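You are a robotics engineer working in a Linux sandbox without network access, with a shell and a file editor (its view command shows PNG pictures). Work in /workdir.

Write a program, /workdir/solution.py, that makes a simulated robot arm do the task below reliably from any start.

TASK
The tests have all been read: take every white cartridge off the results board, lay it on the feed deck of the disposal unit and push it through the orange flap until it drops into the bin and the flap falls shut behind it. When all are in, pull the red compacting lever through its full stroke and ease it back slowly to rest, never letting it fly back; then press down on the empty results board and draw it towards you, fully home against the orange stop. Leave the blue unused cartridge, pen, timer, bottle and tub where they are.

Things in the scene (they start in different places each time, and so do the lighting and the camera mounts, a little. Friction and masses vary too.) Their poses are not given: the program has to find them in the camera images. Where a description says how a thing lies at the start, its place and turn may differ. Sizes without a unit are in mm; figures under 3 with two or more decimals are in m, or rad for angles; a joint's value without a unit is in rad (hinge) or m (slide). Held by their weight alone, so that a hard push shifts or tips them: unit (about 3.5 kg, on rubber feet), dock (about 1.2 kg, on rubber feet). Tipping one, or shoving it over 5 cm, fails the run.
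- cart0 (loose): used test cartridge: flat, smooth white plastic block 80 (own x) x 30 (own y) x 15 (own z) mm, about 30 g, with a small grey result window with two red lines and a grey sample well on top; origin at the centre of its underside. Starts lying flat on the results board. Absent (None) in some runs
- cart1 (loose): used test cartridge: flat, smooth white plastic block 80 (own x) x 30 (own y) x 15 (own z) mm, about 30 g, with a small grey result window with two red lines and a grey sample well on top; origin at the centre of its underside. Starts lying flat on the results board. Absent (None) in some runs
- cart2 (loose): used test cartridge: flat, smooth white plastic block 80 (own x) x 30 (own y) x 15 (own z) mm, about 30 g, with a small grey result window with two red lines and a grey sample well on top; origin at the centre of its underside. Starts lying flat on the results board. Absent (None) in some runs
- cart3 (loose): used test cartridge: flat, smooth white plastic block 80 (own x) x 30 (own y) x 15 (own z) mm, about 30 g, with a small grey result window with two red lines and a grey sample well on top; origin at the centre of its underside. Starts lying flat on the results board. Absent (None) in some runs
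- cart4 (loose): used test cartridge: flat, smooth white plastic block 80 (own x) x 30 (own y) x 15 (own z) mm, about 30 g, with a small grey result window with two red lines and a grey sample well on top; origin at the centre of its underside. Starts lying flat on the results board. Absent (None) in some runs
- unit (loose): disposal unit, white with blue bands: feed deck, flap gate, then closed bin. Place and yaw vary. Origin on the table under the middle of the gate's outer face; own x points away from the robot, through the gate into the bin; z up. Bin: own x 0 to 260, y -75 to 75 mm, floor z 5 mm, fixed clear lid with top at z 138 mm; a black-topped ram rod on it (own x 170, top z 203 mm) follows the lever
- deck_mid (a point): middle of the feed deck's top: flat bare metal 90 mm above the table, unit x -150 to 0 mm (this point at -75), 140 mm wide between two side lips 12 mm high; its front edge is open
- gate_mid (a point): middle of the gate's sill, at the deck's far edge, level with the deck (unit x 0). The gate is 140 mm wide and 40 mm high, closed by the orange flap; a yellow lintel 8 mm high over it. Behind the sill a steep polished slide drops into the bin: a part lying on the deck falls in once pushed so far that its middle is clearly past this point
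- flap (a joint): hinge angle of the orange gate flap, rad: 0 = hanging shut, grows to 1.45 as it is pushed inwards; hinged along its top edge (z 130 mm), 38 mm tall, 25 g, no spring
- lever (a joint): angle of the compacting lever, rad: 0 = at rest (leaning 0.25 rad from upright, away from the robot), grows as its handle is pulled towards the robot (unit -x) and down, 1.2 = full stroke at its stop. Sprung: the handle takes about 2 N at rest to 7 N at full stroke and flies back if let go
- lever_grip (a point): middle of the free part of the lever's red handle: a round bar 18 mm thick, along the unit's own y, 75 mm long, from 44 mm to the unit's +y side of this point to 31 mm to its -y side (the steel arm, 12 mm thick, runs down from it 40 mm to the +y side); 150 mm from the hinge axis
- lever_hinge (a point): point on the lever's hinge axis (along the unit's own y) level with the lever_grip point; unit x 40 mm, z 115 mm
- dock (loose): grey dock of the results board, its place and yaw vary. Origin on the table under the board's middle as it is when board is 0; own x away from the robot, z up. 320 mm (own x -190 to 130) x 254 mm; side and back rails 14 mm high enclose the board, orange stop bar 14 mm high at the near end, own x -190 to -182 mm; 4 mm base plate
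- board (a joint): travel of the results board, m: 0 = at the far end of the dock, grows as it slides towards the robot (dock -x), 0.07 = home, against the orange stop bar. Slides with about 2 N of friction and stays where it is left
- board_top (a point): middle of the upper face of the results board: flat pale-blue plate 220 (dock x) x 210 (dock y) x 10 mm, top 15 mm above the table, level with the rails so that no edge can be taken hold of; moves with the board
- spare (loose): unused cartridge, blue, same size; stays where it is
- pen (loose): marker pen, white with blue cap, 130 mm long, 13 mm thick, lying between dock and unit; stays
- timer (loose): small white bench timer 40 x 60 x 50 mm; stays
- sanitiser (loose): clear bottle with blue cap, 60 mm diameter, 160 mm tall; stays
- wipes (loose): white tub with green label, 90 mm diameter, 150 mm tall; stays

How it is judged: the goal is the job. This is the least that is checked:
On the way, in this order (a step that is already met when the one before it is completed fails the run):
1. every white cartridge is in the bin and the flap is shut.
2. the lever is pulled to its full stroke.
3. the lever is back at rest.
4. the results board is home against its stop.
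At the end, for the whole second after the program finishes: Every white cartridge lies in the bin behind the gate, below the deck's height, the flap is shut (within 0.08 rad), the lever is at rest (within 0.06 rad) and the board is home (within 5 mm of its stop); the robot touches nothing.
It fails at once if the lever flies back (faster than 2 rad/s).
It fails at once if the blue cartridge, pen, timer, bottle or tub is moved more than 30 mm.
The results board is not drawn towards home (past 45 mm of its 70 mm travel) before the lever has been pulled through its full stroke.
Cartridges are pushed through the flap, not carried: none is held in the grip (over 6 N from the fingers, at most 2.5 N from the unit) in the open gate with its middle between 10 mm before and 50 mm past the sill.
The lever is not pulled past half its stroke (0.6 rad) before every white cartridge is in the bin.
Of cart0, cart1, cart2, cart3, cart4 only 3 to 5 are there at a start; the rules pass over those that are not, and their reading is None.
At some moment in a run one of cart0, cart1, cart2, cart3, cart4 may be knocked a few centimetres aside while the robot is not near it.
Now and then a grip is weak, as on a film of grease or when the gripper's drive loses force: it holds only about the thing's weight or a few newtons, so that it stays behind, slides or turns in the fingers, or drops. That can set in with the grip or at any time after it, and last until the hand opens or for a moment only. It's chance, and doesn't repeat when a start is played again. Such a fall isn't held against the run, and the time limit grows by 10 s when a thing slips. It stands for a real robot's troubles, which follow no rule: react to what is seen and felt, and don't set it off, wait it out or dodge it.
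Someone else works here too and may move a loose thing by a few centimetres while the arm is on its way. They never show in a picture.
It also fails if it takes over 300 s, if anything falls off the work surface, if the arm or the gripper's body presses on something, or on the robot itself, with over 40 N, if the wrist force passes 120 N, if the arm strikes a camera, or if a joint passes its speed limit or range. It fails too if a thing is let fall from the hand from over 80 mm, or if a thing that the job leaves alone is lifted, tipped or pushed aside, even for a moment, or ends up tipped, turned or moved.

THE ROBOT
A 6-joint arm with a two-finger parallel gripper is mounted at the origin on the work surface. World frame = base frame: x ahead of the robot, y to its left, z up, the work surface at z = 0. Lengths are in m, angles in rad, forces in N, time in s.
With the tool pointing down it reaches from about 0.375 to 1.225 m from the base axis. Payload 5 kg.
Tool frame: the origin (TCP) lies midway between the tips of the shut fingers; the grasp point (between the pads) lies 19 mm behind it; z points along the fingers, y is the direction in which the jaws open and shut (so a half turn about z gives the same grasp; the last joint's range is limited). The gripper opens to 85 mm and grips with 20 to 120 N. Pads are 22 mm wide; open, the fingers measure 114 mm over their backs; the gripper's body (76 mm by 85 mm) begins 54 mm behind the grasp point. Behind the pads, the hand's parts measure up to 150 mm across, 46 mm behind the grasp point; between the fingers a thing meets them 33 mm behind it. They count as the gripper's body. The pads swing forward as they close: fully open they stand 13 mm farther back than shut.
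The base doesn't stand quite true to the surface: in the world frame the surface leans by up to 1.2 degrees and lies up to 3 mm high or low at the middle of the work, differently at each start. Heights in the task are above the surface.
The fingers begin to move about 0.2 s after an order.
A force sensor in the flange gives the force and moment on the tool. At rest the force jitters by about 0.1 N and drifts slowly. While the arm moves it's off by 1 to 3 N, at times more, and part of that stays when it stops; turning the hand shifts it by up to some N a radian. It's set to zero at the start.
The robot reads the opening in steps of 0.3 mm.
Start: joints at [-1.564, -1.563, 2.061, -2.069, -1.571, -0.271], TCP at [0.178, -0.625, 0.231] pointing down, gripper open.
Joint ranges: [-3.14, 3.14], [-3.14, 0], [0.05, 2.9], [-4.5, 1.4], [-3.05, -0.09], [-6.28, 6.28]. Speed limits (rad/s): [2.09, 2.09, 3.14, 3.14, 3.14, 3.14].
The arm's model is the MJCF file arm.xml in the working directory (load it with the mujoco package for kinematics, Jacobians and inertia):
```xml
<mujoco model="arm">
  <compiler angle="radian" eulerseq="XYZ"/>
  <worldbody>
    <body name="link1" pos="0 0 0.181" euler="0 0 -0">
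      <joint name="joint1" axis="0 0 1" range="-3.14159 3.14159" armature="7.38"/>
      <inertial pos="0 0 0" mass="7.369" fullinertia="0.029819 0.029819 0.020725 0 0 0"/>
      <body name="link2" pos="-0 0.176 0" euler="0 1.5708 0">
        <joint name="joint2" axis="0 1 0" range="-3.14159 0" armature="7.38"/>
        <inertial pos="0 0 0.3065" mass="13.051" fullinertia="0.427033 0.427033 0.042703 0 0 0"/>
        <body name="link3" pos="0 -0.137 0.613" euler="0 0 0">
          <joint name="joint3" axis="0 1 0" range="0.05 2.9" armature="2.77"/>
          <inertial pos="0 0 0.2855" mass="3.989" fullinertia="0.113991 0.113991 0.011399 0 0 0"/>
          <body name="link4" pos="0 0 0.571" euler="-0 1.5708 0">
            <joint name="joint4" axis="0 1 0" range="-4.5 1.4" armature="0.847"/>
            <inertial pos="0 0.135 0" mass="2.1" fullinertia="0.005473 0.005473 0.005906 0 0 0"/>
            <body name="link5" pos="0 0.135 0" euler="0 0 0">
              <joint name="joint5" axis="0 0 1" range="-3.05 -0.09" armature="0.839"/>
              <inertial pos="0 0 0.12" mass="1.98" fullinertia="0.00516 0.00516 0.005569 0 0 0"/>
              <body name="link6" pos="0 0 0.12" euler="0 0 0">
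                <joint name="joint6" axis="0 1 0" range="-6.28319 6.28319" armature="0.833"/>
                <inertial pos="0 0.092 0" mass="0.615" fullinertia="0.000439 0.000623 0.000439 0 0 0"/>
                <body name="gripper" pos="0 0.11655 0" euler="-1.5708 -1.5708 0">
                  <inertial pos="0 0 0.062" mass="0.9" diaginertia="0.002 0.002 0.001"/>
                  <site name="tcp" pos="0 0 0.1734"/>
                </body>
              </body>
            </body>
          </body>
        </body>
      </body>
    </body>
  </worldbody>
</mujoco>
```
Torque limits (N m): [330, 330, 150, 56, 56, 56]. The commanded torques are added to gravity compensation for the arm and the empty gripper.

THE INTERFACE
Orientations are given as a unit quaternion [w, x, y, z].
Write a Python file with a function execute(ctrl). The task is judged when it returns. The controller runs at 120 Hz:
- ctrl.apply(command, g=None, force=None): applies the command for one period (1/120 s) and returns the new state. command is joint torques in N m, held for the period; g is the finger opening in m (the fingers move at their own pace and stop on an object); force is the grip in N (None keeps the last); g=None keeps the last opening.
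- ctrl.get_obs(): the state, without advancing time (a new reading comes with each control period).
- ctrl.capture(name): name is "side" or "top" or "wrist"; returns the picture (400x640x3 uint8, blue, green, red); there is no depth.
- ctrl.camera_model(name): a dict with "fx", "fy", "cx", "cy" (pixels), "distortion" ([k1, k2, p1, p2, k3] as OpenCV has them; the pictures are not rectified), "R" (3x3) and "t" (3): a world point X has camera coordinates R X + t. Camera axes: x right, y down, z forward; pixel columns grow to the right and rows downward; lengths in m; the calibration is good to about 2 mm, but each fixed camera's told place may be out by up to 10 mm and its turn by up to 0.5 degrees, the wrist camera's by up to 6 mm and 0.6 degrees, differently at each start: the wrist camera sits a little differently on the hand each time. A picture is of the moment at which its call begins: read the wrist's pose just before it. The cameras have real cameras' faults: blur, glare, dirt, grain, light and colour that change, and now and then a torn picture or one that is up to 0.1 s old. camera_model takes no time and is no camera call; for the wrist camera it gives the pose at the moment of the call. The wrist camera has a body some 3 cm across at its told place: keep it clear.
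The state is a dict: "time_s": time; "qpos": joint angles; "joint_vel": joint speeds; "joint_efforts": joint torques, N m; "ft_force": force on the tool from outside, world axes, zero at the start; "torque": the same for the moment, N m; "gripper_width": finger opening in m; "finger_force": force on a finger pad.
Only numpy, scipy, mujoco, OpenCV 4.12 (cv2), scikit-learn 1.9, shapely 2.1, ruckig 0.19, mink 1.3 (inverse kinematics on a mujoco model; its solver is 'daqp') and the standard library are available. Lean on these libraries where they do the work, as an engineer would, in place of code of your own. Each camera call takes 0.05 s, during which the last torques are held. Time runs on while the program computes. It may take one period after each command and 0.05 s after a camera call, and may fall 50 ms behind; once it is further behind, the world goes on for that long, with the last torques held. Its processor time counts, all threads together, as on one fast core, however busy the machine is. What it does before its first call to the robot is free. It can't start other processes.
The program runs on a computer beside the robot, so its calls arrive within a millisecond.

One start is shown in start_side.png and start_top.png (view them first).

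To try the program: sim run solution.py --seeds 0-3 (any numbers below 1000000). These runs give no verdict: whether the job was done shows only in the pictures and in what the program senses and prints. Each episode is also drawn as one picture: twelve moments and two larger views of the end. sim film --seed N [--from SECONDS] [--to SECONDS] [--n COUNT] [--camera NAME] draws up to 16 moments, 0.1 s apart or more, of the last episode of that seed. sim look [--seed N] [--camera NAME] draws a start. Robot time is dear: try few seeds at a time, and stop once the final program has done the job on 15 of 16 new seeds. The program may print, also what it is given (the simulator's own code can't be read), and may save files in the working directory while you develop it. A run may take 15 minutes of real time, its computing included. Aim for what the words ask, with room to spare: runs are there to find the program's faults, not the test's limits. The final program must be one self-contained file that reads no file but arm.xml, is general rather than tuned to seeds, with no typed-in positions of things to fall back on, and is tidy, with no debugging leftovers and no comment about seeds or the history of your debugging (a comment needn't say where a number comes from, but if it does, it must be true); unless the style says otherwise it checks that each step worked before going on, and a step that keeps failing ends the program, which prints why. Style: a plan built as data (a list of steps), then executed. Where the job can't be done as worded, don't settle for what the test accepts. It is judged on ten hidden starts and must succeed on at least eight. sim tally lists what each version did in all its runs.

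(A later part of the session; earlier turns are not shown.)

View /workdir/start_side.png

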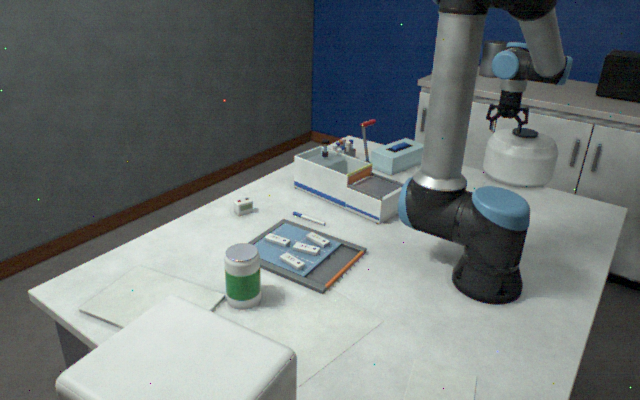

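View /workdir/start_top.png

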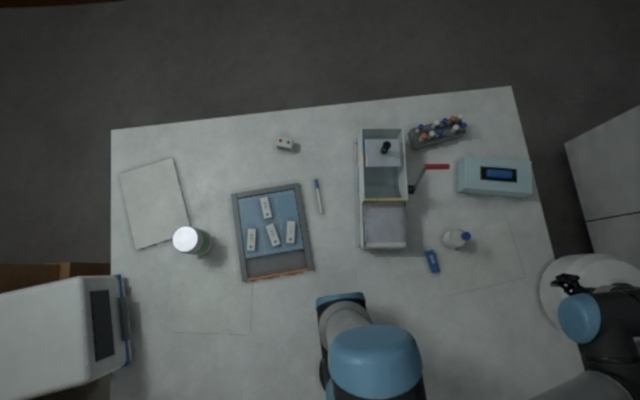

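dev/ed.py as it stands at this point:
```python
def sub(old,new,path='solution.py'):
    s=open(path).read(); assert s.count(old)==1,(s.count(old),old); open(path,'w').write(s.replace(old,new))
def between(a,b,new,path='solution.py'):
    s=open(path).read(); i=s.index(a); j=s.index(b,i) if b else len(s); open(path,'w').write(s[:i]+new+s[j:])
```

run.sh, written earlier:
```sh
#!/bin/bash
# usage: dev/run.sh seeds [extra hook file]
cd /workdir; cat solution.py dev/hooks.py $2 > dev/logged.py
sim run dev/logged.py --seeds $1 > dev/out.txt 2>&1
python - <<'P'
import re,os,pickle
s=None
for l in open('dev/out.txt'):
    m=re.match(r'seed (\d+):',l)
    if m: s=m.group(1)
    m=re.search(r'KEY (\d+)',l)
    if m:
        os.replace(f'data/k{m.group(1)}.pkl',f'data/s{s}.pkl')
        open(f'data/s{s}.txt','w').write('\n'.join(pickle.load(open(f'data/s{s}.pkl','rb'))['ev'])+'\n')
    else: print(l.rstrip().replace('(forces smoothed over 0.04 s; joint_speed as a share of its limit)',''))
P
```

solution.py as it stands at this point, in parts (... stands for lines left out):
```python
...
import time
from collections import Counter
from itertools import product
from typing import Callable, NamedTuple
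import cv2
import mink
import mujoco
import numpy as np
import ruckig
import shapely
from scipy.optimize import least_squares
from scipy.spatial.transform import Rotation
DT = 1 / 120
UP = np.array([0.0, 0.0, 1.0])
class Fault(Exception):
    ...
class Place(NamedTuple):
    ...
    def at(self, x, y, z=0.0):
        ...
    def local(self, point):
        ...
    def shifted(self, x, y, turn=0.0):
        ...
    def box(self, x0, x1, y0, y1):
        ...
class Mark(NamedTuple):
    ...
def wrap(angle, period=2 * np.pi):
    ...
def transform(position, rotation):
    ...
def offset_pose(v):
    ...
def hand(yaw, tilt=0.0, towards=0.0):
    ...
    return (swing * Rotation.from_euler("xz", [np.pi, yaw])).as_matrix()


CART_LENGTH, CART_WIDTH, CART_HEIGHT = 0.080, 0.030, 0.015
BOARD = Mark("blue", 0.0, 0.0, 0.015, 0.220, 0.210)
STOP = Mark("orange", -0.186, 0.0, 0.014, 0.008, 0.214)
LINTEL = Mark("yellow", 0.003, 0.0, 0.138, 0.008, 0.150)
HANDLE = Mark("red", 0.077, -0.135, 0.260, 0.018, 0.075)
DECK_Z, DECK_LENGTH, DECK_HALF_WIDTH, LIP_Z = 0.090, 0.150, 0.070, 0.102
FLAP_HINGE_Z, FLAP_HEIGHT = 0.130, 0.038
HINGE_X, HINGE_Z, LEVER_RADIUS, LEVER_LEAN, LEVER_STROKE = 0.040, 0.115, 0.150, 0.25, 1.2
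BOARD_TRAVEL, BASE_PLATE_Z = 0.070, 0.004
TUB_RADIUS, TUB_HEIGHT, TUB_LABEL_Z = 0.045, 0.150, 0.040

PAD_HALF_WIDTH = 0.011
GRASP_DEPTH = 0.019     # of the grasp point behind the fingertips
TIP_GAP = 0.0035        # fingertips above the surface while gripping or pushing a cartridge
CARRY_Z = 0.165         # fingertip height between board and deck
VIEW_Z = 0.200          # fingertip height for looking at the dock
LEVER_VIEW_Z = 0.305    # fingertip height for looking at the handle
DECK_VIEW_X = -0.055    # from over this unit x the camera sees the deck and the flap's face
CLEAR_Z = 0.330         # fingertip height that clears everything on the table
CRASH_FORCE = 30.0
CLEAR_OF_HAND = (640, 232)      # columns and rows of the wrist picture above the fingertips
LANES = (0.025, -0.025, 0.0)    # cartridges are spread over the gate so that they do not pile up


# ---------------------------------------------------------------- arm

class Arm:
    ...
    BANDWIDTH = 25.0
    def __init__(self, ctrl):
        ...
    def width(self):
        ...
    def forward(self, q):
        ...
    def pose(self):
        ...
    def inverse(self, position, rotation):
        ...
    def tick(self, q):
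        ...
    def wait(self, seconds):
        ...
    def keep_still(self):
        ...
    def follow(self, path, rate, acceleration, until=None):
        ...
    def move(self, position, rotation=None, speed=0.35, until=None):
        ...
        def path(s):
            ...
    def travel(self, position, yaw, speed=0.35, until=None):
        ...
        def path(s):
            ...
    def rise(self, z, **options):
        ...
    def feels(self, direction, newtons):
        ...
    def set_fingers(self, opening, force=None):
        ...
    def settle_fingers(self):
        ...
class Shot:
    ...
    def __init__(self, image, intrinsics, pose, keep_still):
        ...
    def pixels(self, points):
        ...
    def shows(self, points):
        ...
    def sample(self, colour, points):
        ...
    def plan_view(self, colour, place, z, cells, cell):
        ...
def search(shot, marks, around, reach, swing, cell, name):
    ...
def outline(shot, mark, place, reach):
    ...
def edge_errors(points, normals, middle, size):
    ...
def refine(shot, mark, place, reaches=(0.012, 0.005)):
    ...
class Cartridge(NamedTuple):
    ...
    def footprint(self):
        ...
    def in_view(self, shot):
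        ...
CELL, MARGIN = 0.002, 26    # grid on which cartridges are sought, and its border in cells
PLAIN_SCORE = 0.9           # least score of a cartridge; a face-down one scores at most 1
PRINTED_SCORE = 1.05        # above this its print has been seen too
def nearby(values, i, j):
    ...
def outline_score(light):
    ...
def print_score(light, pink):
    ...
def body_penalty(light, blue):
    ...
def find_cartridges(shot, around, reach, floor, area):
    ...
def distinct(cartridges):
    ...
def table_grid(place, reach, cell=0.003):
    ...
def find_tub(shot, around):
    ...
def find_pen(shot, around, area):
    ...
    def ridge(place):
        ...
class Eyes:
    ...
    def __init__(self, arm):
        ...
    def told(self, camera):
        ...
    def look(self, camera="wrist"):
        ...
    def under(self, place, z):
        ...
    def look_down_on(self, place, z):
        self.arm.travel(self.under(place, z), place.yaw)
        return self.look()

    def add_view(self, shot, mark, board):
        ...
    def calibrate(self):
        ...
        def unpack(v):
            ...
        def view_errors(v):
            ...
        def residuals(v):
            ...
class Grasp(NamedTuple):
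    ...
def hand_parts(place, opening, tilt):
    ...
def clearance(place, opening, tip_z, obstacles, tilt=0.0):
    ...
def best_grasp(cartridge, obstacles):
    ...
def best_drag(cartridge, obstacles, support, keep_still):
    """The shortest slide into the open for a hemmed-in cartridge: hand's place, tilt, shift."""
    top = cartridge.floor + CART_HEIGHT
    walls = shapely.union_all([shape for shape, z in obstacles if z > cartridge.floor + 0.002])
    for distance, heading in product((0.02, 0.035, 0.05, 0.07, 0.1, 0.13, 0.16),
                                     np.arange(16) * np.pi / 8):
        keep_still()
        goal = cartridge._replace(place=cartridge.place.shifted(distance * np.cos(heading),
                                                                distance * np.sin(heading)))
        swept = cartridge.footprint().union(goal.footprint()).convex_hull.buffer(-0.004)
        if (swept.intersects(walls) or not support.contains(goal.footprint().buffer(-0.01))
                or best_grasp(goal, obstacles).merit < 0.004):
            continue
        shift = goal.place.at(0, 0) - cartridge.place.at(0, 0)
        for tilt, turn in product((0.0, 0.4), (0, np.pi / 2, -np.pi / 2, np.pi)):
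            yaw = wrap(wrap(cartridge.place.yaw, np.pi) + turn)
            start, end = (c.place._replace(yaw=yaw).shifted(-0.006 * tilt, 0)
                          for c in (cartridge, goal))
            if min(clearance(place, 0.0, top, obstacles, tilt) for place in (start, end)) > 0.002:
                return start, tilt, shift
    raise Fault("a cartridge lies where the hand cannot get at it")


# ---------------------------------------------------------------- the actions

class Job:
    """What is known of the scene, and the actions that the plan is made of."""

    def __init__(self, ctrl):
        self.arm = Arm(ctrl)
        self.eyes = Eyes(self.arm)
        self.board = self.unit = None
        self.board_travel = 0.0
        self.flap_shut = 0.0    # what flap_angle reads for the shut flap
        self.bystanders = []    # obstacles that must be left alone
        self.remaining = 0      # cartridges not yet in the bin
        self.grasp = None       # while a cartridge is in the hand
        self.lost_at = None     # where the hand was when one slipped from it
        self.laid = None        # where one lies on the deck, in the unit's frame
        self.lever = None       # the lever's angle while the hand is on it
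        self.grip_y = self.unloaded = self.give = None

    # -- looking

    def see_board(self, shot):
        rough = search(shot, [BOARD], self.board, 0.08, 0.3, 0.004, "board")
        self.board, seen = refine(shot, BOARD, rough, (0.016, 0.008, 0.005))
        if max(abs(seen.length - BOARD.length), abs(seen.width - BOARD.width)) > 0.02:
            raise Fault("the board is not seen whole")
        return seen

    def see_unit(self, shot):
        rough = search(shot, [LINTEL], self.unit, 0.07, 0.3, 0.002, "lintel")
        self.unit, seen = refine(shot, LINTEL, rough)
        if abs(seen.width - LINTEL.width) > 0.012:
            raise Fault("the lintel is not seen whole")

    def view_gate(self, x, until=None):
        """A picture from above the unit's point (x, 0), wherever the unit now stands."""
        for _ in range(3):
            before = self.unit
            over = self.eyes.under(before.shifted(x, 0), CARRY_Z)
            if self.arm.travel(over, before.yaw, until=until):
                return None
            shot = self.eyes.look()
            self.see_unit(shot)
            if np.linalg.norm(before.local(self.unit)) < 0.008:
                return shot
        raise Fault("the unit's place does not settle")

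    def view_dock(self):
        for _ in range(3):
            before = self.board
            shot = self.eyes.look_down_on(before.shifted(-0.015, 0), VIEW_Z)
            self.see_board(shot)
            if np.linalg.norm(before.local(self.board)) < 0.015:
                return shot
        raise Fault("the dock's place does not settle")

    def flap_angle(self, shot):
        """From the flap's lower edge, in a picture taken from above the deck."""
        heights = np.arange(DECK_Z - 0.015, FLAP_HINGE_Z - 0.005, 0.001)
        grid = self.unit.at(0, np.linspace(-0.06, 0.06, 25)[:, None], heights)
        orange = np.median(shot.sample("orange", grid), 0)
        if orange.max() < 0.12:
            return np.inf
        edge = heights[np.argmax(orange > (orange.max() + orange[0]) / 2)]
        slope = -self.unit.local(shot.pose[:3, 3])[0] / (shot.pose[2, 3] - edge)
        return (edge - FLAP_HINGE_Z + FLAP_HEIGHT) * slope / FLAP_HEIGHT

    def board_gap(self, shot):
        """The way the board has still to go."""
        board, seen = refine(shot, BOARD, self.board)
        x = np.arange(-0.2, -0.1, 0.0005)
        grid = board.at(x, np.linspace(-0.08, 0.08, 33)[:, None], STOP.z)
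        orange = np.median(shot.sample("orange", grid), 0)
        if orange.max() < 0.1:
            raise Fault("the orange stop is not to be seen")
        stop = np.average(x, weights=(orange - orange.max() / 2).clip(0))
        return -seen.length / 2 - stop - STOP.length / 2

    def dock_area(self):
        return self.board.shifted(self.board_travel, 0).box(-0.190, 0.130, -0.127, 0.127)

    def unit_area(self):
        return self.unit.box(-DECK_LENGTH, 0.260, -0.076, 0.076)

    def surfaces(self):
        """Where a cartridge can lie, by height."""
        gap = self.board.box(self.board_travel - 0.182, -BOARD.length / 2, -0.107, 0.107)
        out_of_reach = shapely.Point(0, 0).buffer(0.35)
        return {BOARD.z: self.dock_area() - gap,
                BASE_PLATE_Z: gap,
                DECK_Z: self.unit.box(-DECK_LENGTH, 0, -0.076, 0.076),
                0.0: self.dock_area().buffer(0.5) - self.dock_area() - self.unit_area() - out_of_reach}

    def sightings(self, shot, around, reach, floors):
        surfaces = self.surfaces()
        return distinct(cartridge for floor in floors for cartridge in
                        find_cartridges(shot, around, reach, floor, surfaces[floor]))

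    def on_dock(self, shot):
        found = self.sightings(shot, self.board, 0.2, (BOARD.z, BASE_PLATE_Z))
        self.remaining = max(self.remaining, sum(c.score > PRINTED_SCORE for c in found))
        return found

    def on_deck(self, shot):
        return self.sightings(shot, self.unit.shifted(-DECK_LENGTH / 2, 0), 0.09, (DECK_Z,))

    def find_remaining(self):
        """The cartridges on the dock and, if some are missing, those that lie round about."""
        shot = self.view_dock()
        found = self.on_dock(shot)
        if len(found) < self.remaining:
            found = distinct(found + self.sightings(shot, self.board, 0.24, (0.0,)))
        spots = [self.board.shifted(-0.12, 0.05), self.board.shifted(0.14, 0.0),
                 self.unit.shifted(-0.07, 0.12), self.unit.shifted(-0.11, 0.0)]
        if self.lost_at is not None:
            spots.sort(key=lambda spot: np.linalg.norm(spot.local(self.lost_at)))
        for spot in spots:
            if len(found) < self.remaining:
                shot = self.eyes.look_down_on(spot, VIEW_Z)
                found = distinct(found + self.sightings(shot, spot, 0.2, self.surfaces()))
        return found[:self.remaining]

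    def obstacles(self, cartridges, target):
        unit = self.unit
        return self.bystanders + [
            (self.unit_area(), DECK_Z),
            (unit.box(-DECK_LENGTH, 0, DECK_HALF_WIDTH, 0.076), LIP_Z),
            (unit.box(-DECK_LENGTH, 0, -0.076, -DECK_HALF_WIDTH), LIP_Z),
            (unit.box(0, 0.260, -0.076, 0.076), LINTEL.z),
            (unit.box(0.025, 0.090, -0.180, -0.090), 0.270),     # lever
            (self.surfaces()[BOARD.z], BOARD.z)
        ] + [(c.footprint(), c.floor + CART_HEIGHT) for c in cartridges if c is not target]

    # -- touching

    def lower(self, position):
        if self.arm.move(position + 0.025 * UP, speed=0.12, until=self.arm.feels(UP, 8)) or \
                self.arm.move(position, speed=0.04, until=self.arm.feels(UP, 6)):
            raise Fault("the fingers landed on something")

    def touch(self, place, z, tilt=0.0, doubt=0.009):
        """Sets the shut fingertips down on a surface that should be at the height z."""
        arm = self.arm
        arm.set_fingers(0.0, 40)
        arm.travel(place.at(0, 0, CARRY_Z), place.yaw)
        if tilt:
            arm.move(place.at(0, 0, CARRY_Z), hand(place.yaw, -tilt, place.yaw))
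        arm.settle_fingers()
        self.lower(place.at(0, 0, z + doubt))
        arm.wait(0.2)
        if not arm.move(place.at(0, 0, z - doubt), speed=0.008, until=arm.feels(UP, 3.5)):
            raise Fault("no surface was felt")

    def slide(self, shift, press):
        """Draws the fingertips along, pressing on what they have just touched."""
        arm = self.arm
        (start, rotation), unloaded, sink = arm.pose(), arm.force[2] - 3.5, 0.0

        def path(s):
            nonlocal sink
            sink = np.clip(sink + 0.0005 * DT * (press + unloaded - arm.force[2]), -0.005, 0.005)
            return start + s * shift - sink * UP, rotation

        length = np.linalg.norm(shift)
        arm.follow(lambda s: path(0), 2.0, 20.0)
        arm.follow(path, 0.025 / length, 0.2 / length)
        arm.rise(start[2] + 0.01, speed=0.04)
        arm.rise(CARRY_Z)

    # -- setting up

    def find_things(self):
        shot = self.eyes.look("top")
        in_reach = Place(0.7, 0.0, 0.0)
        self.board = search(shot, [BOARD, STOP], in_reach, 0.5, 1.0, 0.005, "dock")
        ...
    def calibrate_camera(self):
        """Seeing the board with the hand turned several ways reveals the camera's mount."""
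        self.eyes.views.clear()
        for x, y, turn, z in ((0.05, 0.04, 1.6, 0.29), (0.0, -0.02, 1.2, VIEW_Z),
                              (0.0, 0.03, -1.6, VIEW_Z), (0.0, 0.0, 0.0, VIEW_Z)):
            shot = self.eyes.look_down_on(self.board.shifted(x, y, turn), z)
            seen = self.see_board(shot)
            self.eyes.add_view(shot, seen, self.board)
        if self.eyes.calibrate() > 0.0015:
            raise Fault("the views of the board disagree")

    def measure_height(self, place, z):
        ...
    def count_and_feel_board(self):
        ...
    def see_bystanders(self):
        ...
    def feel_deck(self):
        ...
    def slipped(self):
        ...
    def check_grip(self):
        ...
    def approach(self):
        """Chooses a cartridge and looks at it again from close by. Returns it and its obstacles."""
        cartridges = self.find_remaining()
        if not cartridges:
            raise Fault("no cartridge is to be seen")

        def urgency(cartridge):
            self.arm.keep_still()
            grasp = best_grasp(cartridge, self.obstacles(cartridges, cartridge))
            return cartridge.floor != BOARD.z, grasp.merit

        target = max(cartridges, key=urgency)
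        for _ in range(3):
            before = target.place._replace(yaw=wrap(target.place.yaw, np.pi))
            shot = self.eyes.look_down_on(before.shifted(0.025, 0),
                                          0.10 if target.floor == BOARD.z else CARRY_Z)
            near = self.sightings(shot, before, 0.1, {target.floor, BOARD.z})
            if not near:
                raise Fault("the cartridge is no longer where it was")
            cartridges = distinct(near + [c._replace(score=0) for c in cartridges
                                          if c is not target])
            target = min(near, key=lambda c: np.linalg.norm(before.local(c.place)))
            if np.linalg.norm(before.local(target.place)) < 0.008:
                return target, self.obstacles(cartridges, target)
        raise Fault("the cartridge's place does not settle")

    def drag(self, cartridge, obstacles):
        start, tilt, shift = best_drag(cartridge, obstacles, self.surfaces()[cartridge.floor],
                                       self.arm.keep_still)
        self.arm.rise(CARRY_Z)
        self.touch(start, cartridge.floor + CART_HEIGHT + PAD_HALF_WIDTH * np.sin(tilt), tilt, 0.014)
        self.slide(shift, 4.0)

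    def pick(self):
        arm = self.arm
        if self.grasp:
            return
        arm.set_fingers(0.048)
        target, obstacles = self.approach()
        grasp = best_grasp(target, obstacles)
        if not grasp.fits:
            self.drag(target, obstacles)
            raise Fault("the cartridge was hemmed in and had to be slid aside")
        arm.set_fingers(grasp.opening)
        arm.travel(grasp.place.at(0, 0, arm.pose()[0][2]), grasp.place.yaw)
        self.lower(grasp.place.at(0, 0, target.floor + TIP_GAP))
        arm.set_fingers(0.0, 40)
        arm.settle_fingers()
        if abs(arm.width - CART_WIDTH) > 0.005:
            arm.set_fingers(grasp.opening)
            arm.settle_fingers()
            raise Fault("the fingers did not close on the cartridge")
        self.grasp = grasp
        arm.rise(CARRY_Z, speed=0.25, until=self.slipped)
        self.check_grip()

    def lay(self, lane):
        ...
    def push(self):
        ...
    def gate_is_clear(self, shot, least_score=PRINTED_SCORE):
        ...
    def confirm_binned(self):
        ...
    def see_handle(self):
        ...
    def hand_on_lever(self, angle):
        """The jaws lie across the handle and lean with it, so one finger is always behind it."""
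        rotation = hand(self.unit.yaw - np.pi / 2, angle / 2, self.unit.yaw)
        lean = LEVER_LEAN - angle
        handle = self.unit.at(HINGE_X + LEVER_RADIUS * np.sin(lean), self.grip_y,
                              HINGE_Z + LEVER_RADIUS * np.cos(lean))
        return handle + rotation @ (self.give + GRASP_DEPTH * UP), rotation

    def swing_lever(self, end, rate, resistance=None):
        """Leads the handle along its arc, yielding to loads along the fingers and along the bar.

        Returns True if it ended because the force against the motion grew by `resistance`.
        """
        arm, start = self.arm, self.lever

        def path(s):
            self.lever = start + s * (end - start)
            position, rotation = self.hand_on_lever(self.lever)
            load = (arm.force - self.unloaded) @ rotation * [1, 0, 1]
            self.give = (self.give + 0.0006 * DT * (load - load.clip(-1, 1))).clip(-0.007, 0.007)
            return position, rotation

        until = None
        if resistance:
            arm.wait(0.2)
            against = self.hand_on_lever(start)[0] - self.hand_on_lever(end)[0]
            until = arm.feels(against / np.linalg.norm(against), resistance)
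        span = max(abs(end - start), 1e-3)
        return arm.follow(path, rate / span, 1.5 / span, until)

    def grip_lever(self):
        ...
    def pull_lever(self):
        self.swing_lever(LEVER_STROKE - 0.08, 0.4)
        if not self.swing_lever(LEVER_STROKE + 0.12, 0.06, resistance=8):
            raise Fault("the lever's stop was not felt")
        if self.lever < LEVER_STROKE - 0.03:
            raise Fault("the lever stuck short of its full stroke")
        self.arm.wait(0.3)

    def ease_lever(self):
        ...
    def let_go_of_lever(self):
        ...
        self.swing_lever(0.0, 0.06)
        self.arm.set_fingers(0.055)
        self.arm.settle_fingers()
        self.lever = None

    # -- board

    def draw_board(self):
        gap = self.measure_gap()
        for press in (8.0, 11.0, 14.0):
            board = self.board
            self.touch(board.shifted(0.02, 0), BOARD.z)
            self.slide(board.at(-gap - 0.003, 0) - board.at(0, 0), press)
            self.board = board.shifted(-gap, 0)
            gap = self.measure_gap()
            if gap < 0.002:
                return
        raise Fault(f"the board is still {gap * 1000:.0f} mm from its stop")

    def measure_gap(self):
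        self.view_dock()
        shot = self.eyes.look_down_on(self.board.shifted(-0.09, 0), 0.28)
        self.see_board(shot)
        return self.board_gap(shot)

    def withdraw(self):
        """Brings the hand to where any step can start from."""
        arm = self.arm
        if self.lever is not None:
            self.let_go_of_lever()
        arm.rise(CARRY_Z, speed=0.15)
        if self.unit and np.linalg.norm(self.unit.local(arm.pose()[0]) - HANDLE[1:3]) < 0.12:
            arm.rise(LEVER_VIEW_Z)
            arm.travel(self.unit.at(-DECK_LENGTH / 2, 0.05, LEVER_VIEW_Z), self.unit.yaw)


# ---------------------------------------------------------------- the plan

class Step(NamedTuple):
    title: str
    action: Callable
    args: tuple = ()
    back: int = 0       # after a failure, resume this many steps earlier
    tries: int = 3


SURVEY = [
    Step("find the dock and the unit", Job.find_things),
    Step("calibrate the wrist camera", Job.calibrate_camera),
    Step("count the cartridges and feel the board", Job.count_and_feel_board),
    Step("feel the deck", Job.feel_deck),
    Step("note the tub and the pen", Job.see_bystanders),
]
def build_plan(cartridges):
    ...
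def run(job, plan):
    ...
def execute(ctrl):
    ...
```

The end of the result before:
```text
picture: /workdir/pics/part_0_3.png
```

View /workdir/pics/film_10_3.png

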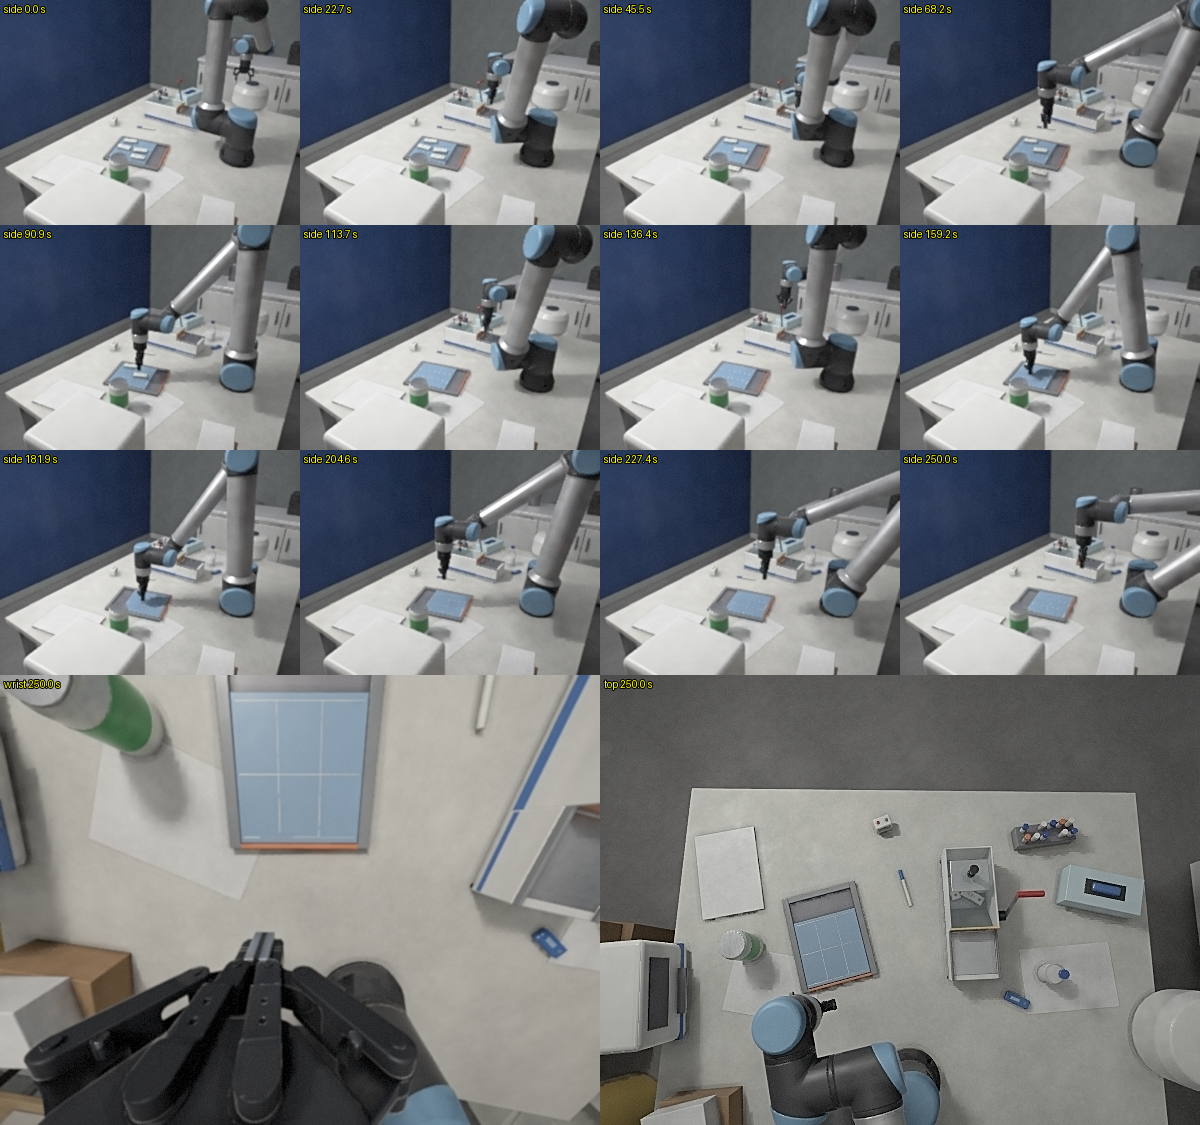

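```bash
cd /workdir; cat > dev/e7.py <<'E'
from ed import *
between('''    def board_gap''','''    def dock_area''','''    def board_gap(self, shot):
        """From the board's near edge to the stop's inner edge."""
        seen = self.see_board(shot)
        x = np.arange(-0.2, -0.1, 0.0005)
        grid = self.board.at(x, np.linspace(-0.08, 0.08, 33)[:, None], STOP.z)
        pink = shot.sample("pink", grid).mean(0)
        peak = pink.argmax()
        if pink[peak] - np.median(pink) < 0.06:
            raise Fault("the orange stop is not to be seen")
        return -seen.length / 2 - x[peak + np.gradient(pink)[peak:peak + 20].argmin()]

''')
sub('''        self.see_board(shot)
        self.board_travel = BOARD_TRAVEL - self.board_gap(shot)
        between''','''        between''')
sub('''        for x, y, turn, z in ((0.05, 0.04, 1.6, 0.29), (0.0, -0.02, 1.2, VIEW_Z),
                              (0.0, 0.03, -1.6, VIEW_Z), (0.0, 0.0, 0.0, VIEW_Z)):''','''        for x, y, turn, z in ((0.05, 0.04, 1.6, 0.29), (0.0, -0.02, 1.2, VIEW_Z),
                              (0.0, 0.03, -1.6, VIEW_Z), (-0.04, 0.0, 0.0, 0.23)):''')
sub('''            raise Fault("the views of the board disagree")
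''','''            raise Fault("the views of the board disagree")
        self.board_travel = BOARD_TRAVEL - self.board_gap(shot)
''')
sub('orange.max() < 0.12','orange.max() < 0.08')
sub('''        self.arm.travel(self.under(place, z), place.yaw)
''','''        position = self.under(place, z)
        position[:2] *= max(1.0, LEAST_RADIUS / np.hypot(*position[:2]))
        self.arm.travel(position, place.yaw)
''')
sub('''CRASH_FORCE = 30.0
''','''LEAST_RADIUS = 0.32     # of the hand from the base axis while looking round
CRASH_FORCE = 30.0
''')
sub('''GRASP_DEPTH = 0.019     # of the grasp point behind the fingertips''','''HANDLE_DEPTH = 0.023    # of the lever's handle behind the fingertips''')
sub('GRASP_DEPTH','HANDLE_DEPTH')
sub('.clip(-0.007, 0.007)','.clip(-0.009, 0.009)')
sub('0.077, -0.135, 0.260','0.077, -0.133, 0.260')
sub('''LEVER_STROKE - 0.08, 0.4)
        if not self.swing_lever(LEVER_STROKE + 0.12, 0.06, resistance=8):''','''LEVER_STROKE - 0.06, 0.4)
        if not self.swing_lever(LEVER_STROKE + 0.12, 0.04, resistance=6):''')
sub('''full stroke")
        self.arm.wait(0.3)''','''full stroke")
        self.arm.wait(0.2)''')
sub('''        arm.wait(0.2)
        if not arm.move(place.at(0, 0, z - doubt)''','''        arm.wait(0.2)
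        self.unloaded = arm.force
        if not arm.move(place.at(0, 0, z - doubt)''')
between('''    def slide(self''','''    # -- setting up''','''    def slide(self, shift, press, speed=0.025, until=None):
        """Draws the fingertips along while pressing on what they have touched."""
        arm = self.arm
        (start, rotation), sink = arm.pose(), 0.0

        def path(s):
            nonlocal sink
            lack = press - (arm.force - self.unloaded)[2]
            sink = np.clip(sink + 0.0005 * DT * lack, -0.005, 0.005)
            return start + s * shift - sink * UP, rotation

        length = max(np.linalg.norm(shift), 0.002)
        return arm.follow(path, speed / length, 0.05 / length, until)

    def lift_off(self):
        self.arm.rise(self.arm.pose()[0][2] + 0.005, speed=0.03)
        self.arm.rise(CARRY_Z)

''')
sub('''        self.slide(shift, 4.0)
''','''        self.slide(shift, 4.0)
        self.lift_off()
''')
between('''        arm.set_fingers(0.048)
''','''        arm.set_fingers(grasp.opening)
        arm.travel''','''        target, obstacles = self.approach()
        if not best_grasp(target, obstacles).fits:
            self.drag(target, obstacles)
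            target, obstacles = self.approach()
        grasp = best_grasp(target, obstacles)
        if not grasp.fits:
            raise Fault("there is no room for the fingers beside the cartridge")
''')
sub('''        cartridges = self.find_remaining()
''','''        self.arm.set_fingers(0.048)
        cartridges = self.find_remaining()
''')
between('''    def draw_board''','''    def withdraw''','''    def measure_gap(self):
        """Looks with the hand turned, so that the picture's long side lies along the dock."""
        return self.board_gap(self.eyes.look_down_on(self.board.shifted(-0.06, 0, -np.pi / 2), 0.22))

    def draw_board(self):
        self.view_dock()
        gap = self.measure_gap()
        for press in (9.0, 13.0):
            homewards = self.board.at(-1, 0) - self.board.at(0, 0)
            self.touch(self.board.shifted(0.02, 0), BOARD.z)
            self.slide(max(gap - 0.005, 0) * homewards, press)
            self.slide(0.015 * homewards, press, 0.005, self.arm.feels(-homewards, 4))
            self.lift_off()
            self.board = self.board.shifted(-gap, 0)
            gap = self.measure_gap()
            if gap < 0.0015:
                return
        raise Fault(f"the board is still {gap * 1000:.0f} mm from its stop")

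    # -- after a failure

''')
E
python dev/e7.py; time dev/run.sh 4-7; grep -H -E "board_gap|swing_lever True|see_handle|find_" data/s[4-7].txt
```

```text
seed 4: ran (10.52 s)
  peaks : {'wrist_N': 1.99, 'joint_speed': 0.44}
  printed:
    4.6 done: find the dock and the unit
    7.1 failed: calibrate the wrist camera: the board is not seen whole
    8.3 failed: calibrate the wrist camera: the board is not seen whole
    8.9 failed: calibrate the wrist camera: the board is not seen whole
    8.9 giving up: 'calibrate the wrist camera' failed 3 times: the board is not seen whole
seed 5: ran (9.14 s)
  peaks : {'wrist_N': 1.77, 'joint_speed': 0.44}
  printed:
    4.7 done: find the dock and the unit
    6.1 failed: calibrate the wrist camera: the board is not seen whole
    7.0 failed: calibrate the wrist camera: the board is not seen whole
    7.5 failed: calibrate the wrist camera: the board is not seen whole
    7.5 giving up: 'calibrate the wrist camera' failed 3 times: the board is not seen whole
seed 6: ran (139.82 s, 0.25 s of it while the program computed)
  peaks : {'wrist_N': 16.22, 'joint_speed': 0.49}; upsets: ['cart0 knocked at 21.8 s']
  printed:
    4.5 done: find the dock and the unit
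    12.2 done: calibrate the wrist camera
    18.8 done: count the cartridges and feel the board
    26.1 done: feel the deck
    28.4 done: note the tub and the pen
    36.1 done: pick cartridge 1
    40.6 done: lay cartridge 1 on the deck
    46.8 done: push cartridge 1 through the flap
    65.9 done: pick cartridge 2
    70.2 done: lay cartridge 2 on the deck
    76.2 done: push cartridge 2 through the flap
    83.7 done: pick cartridge 3
    88.0 done: lay cartridge 3 on the deck
    94.1 done: push cartridge 3 through the flap
    99.5 done: confirm that all are in the bin
    106.3 done: grip the lever
    111.7 done: pull the lever to its stop
    120.5 done: ease the lever back to rest
    138.2 done: draw the board home
    138.2 the job is done
seed 7: ran (31.0 s)
  peaks : {'wrist_N': 1.75, 'joint_speed': 0.51}
  printed:
    4.5 done: find the dock and the unit
    12.2 failed: calibrate the wrist camera: the views of the board disagree
    20.9 failed: calibrate the wrist camera: the views of the board disagree
    29.4 failed: calibrate the wrist camera: the views of the board disagree
    29.4 giving up: 'calibrate the wrist camera' failed 3 times: the views of the board disagree
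seed 4 drawn, picture: /workdir/pics/film_14_4.png
seed 5 drawn, picture: /workdir/pics/film_14_5.png
seed 6 drawn, picture: /workdir/pics/film_14_6.png
seed 7 drawn, picture: /workdir/pics/film_14_7.png
4 run
data/s6.txt: 12.19 #4 board_gap 0.0659 
data/s6.txt: 28.32 #8 find_tub None
data/s6.txt: 28.36 #8 find_pen (0.6839 0.0054)
data/s6.txt:103.39 #30 see_handle [ 0.0008 -0.0019] 
data/s6.txt:111.53 #30 swing_lever True (1.2108 [-0.0007  0.     -0.0066] [10.7596 -0.0297 10.4055] 0.0170)
data/s6.txt:118.86 #31 see_handle [ 0.0006 -0.002 ] 
data/s6.txt:124.46 #33 board_gap 0.0664 
data/s6.txt:138.22 #34 board_gap -0.0002 

real	3m1.819s
user	0m0.389s
sys	0m0.055s
```

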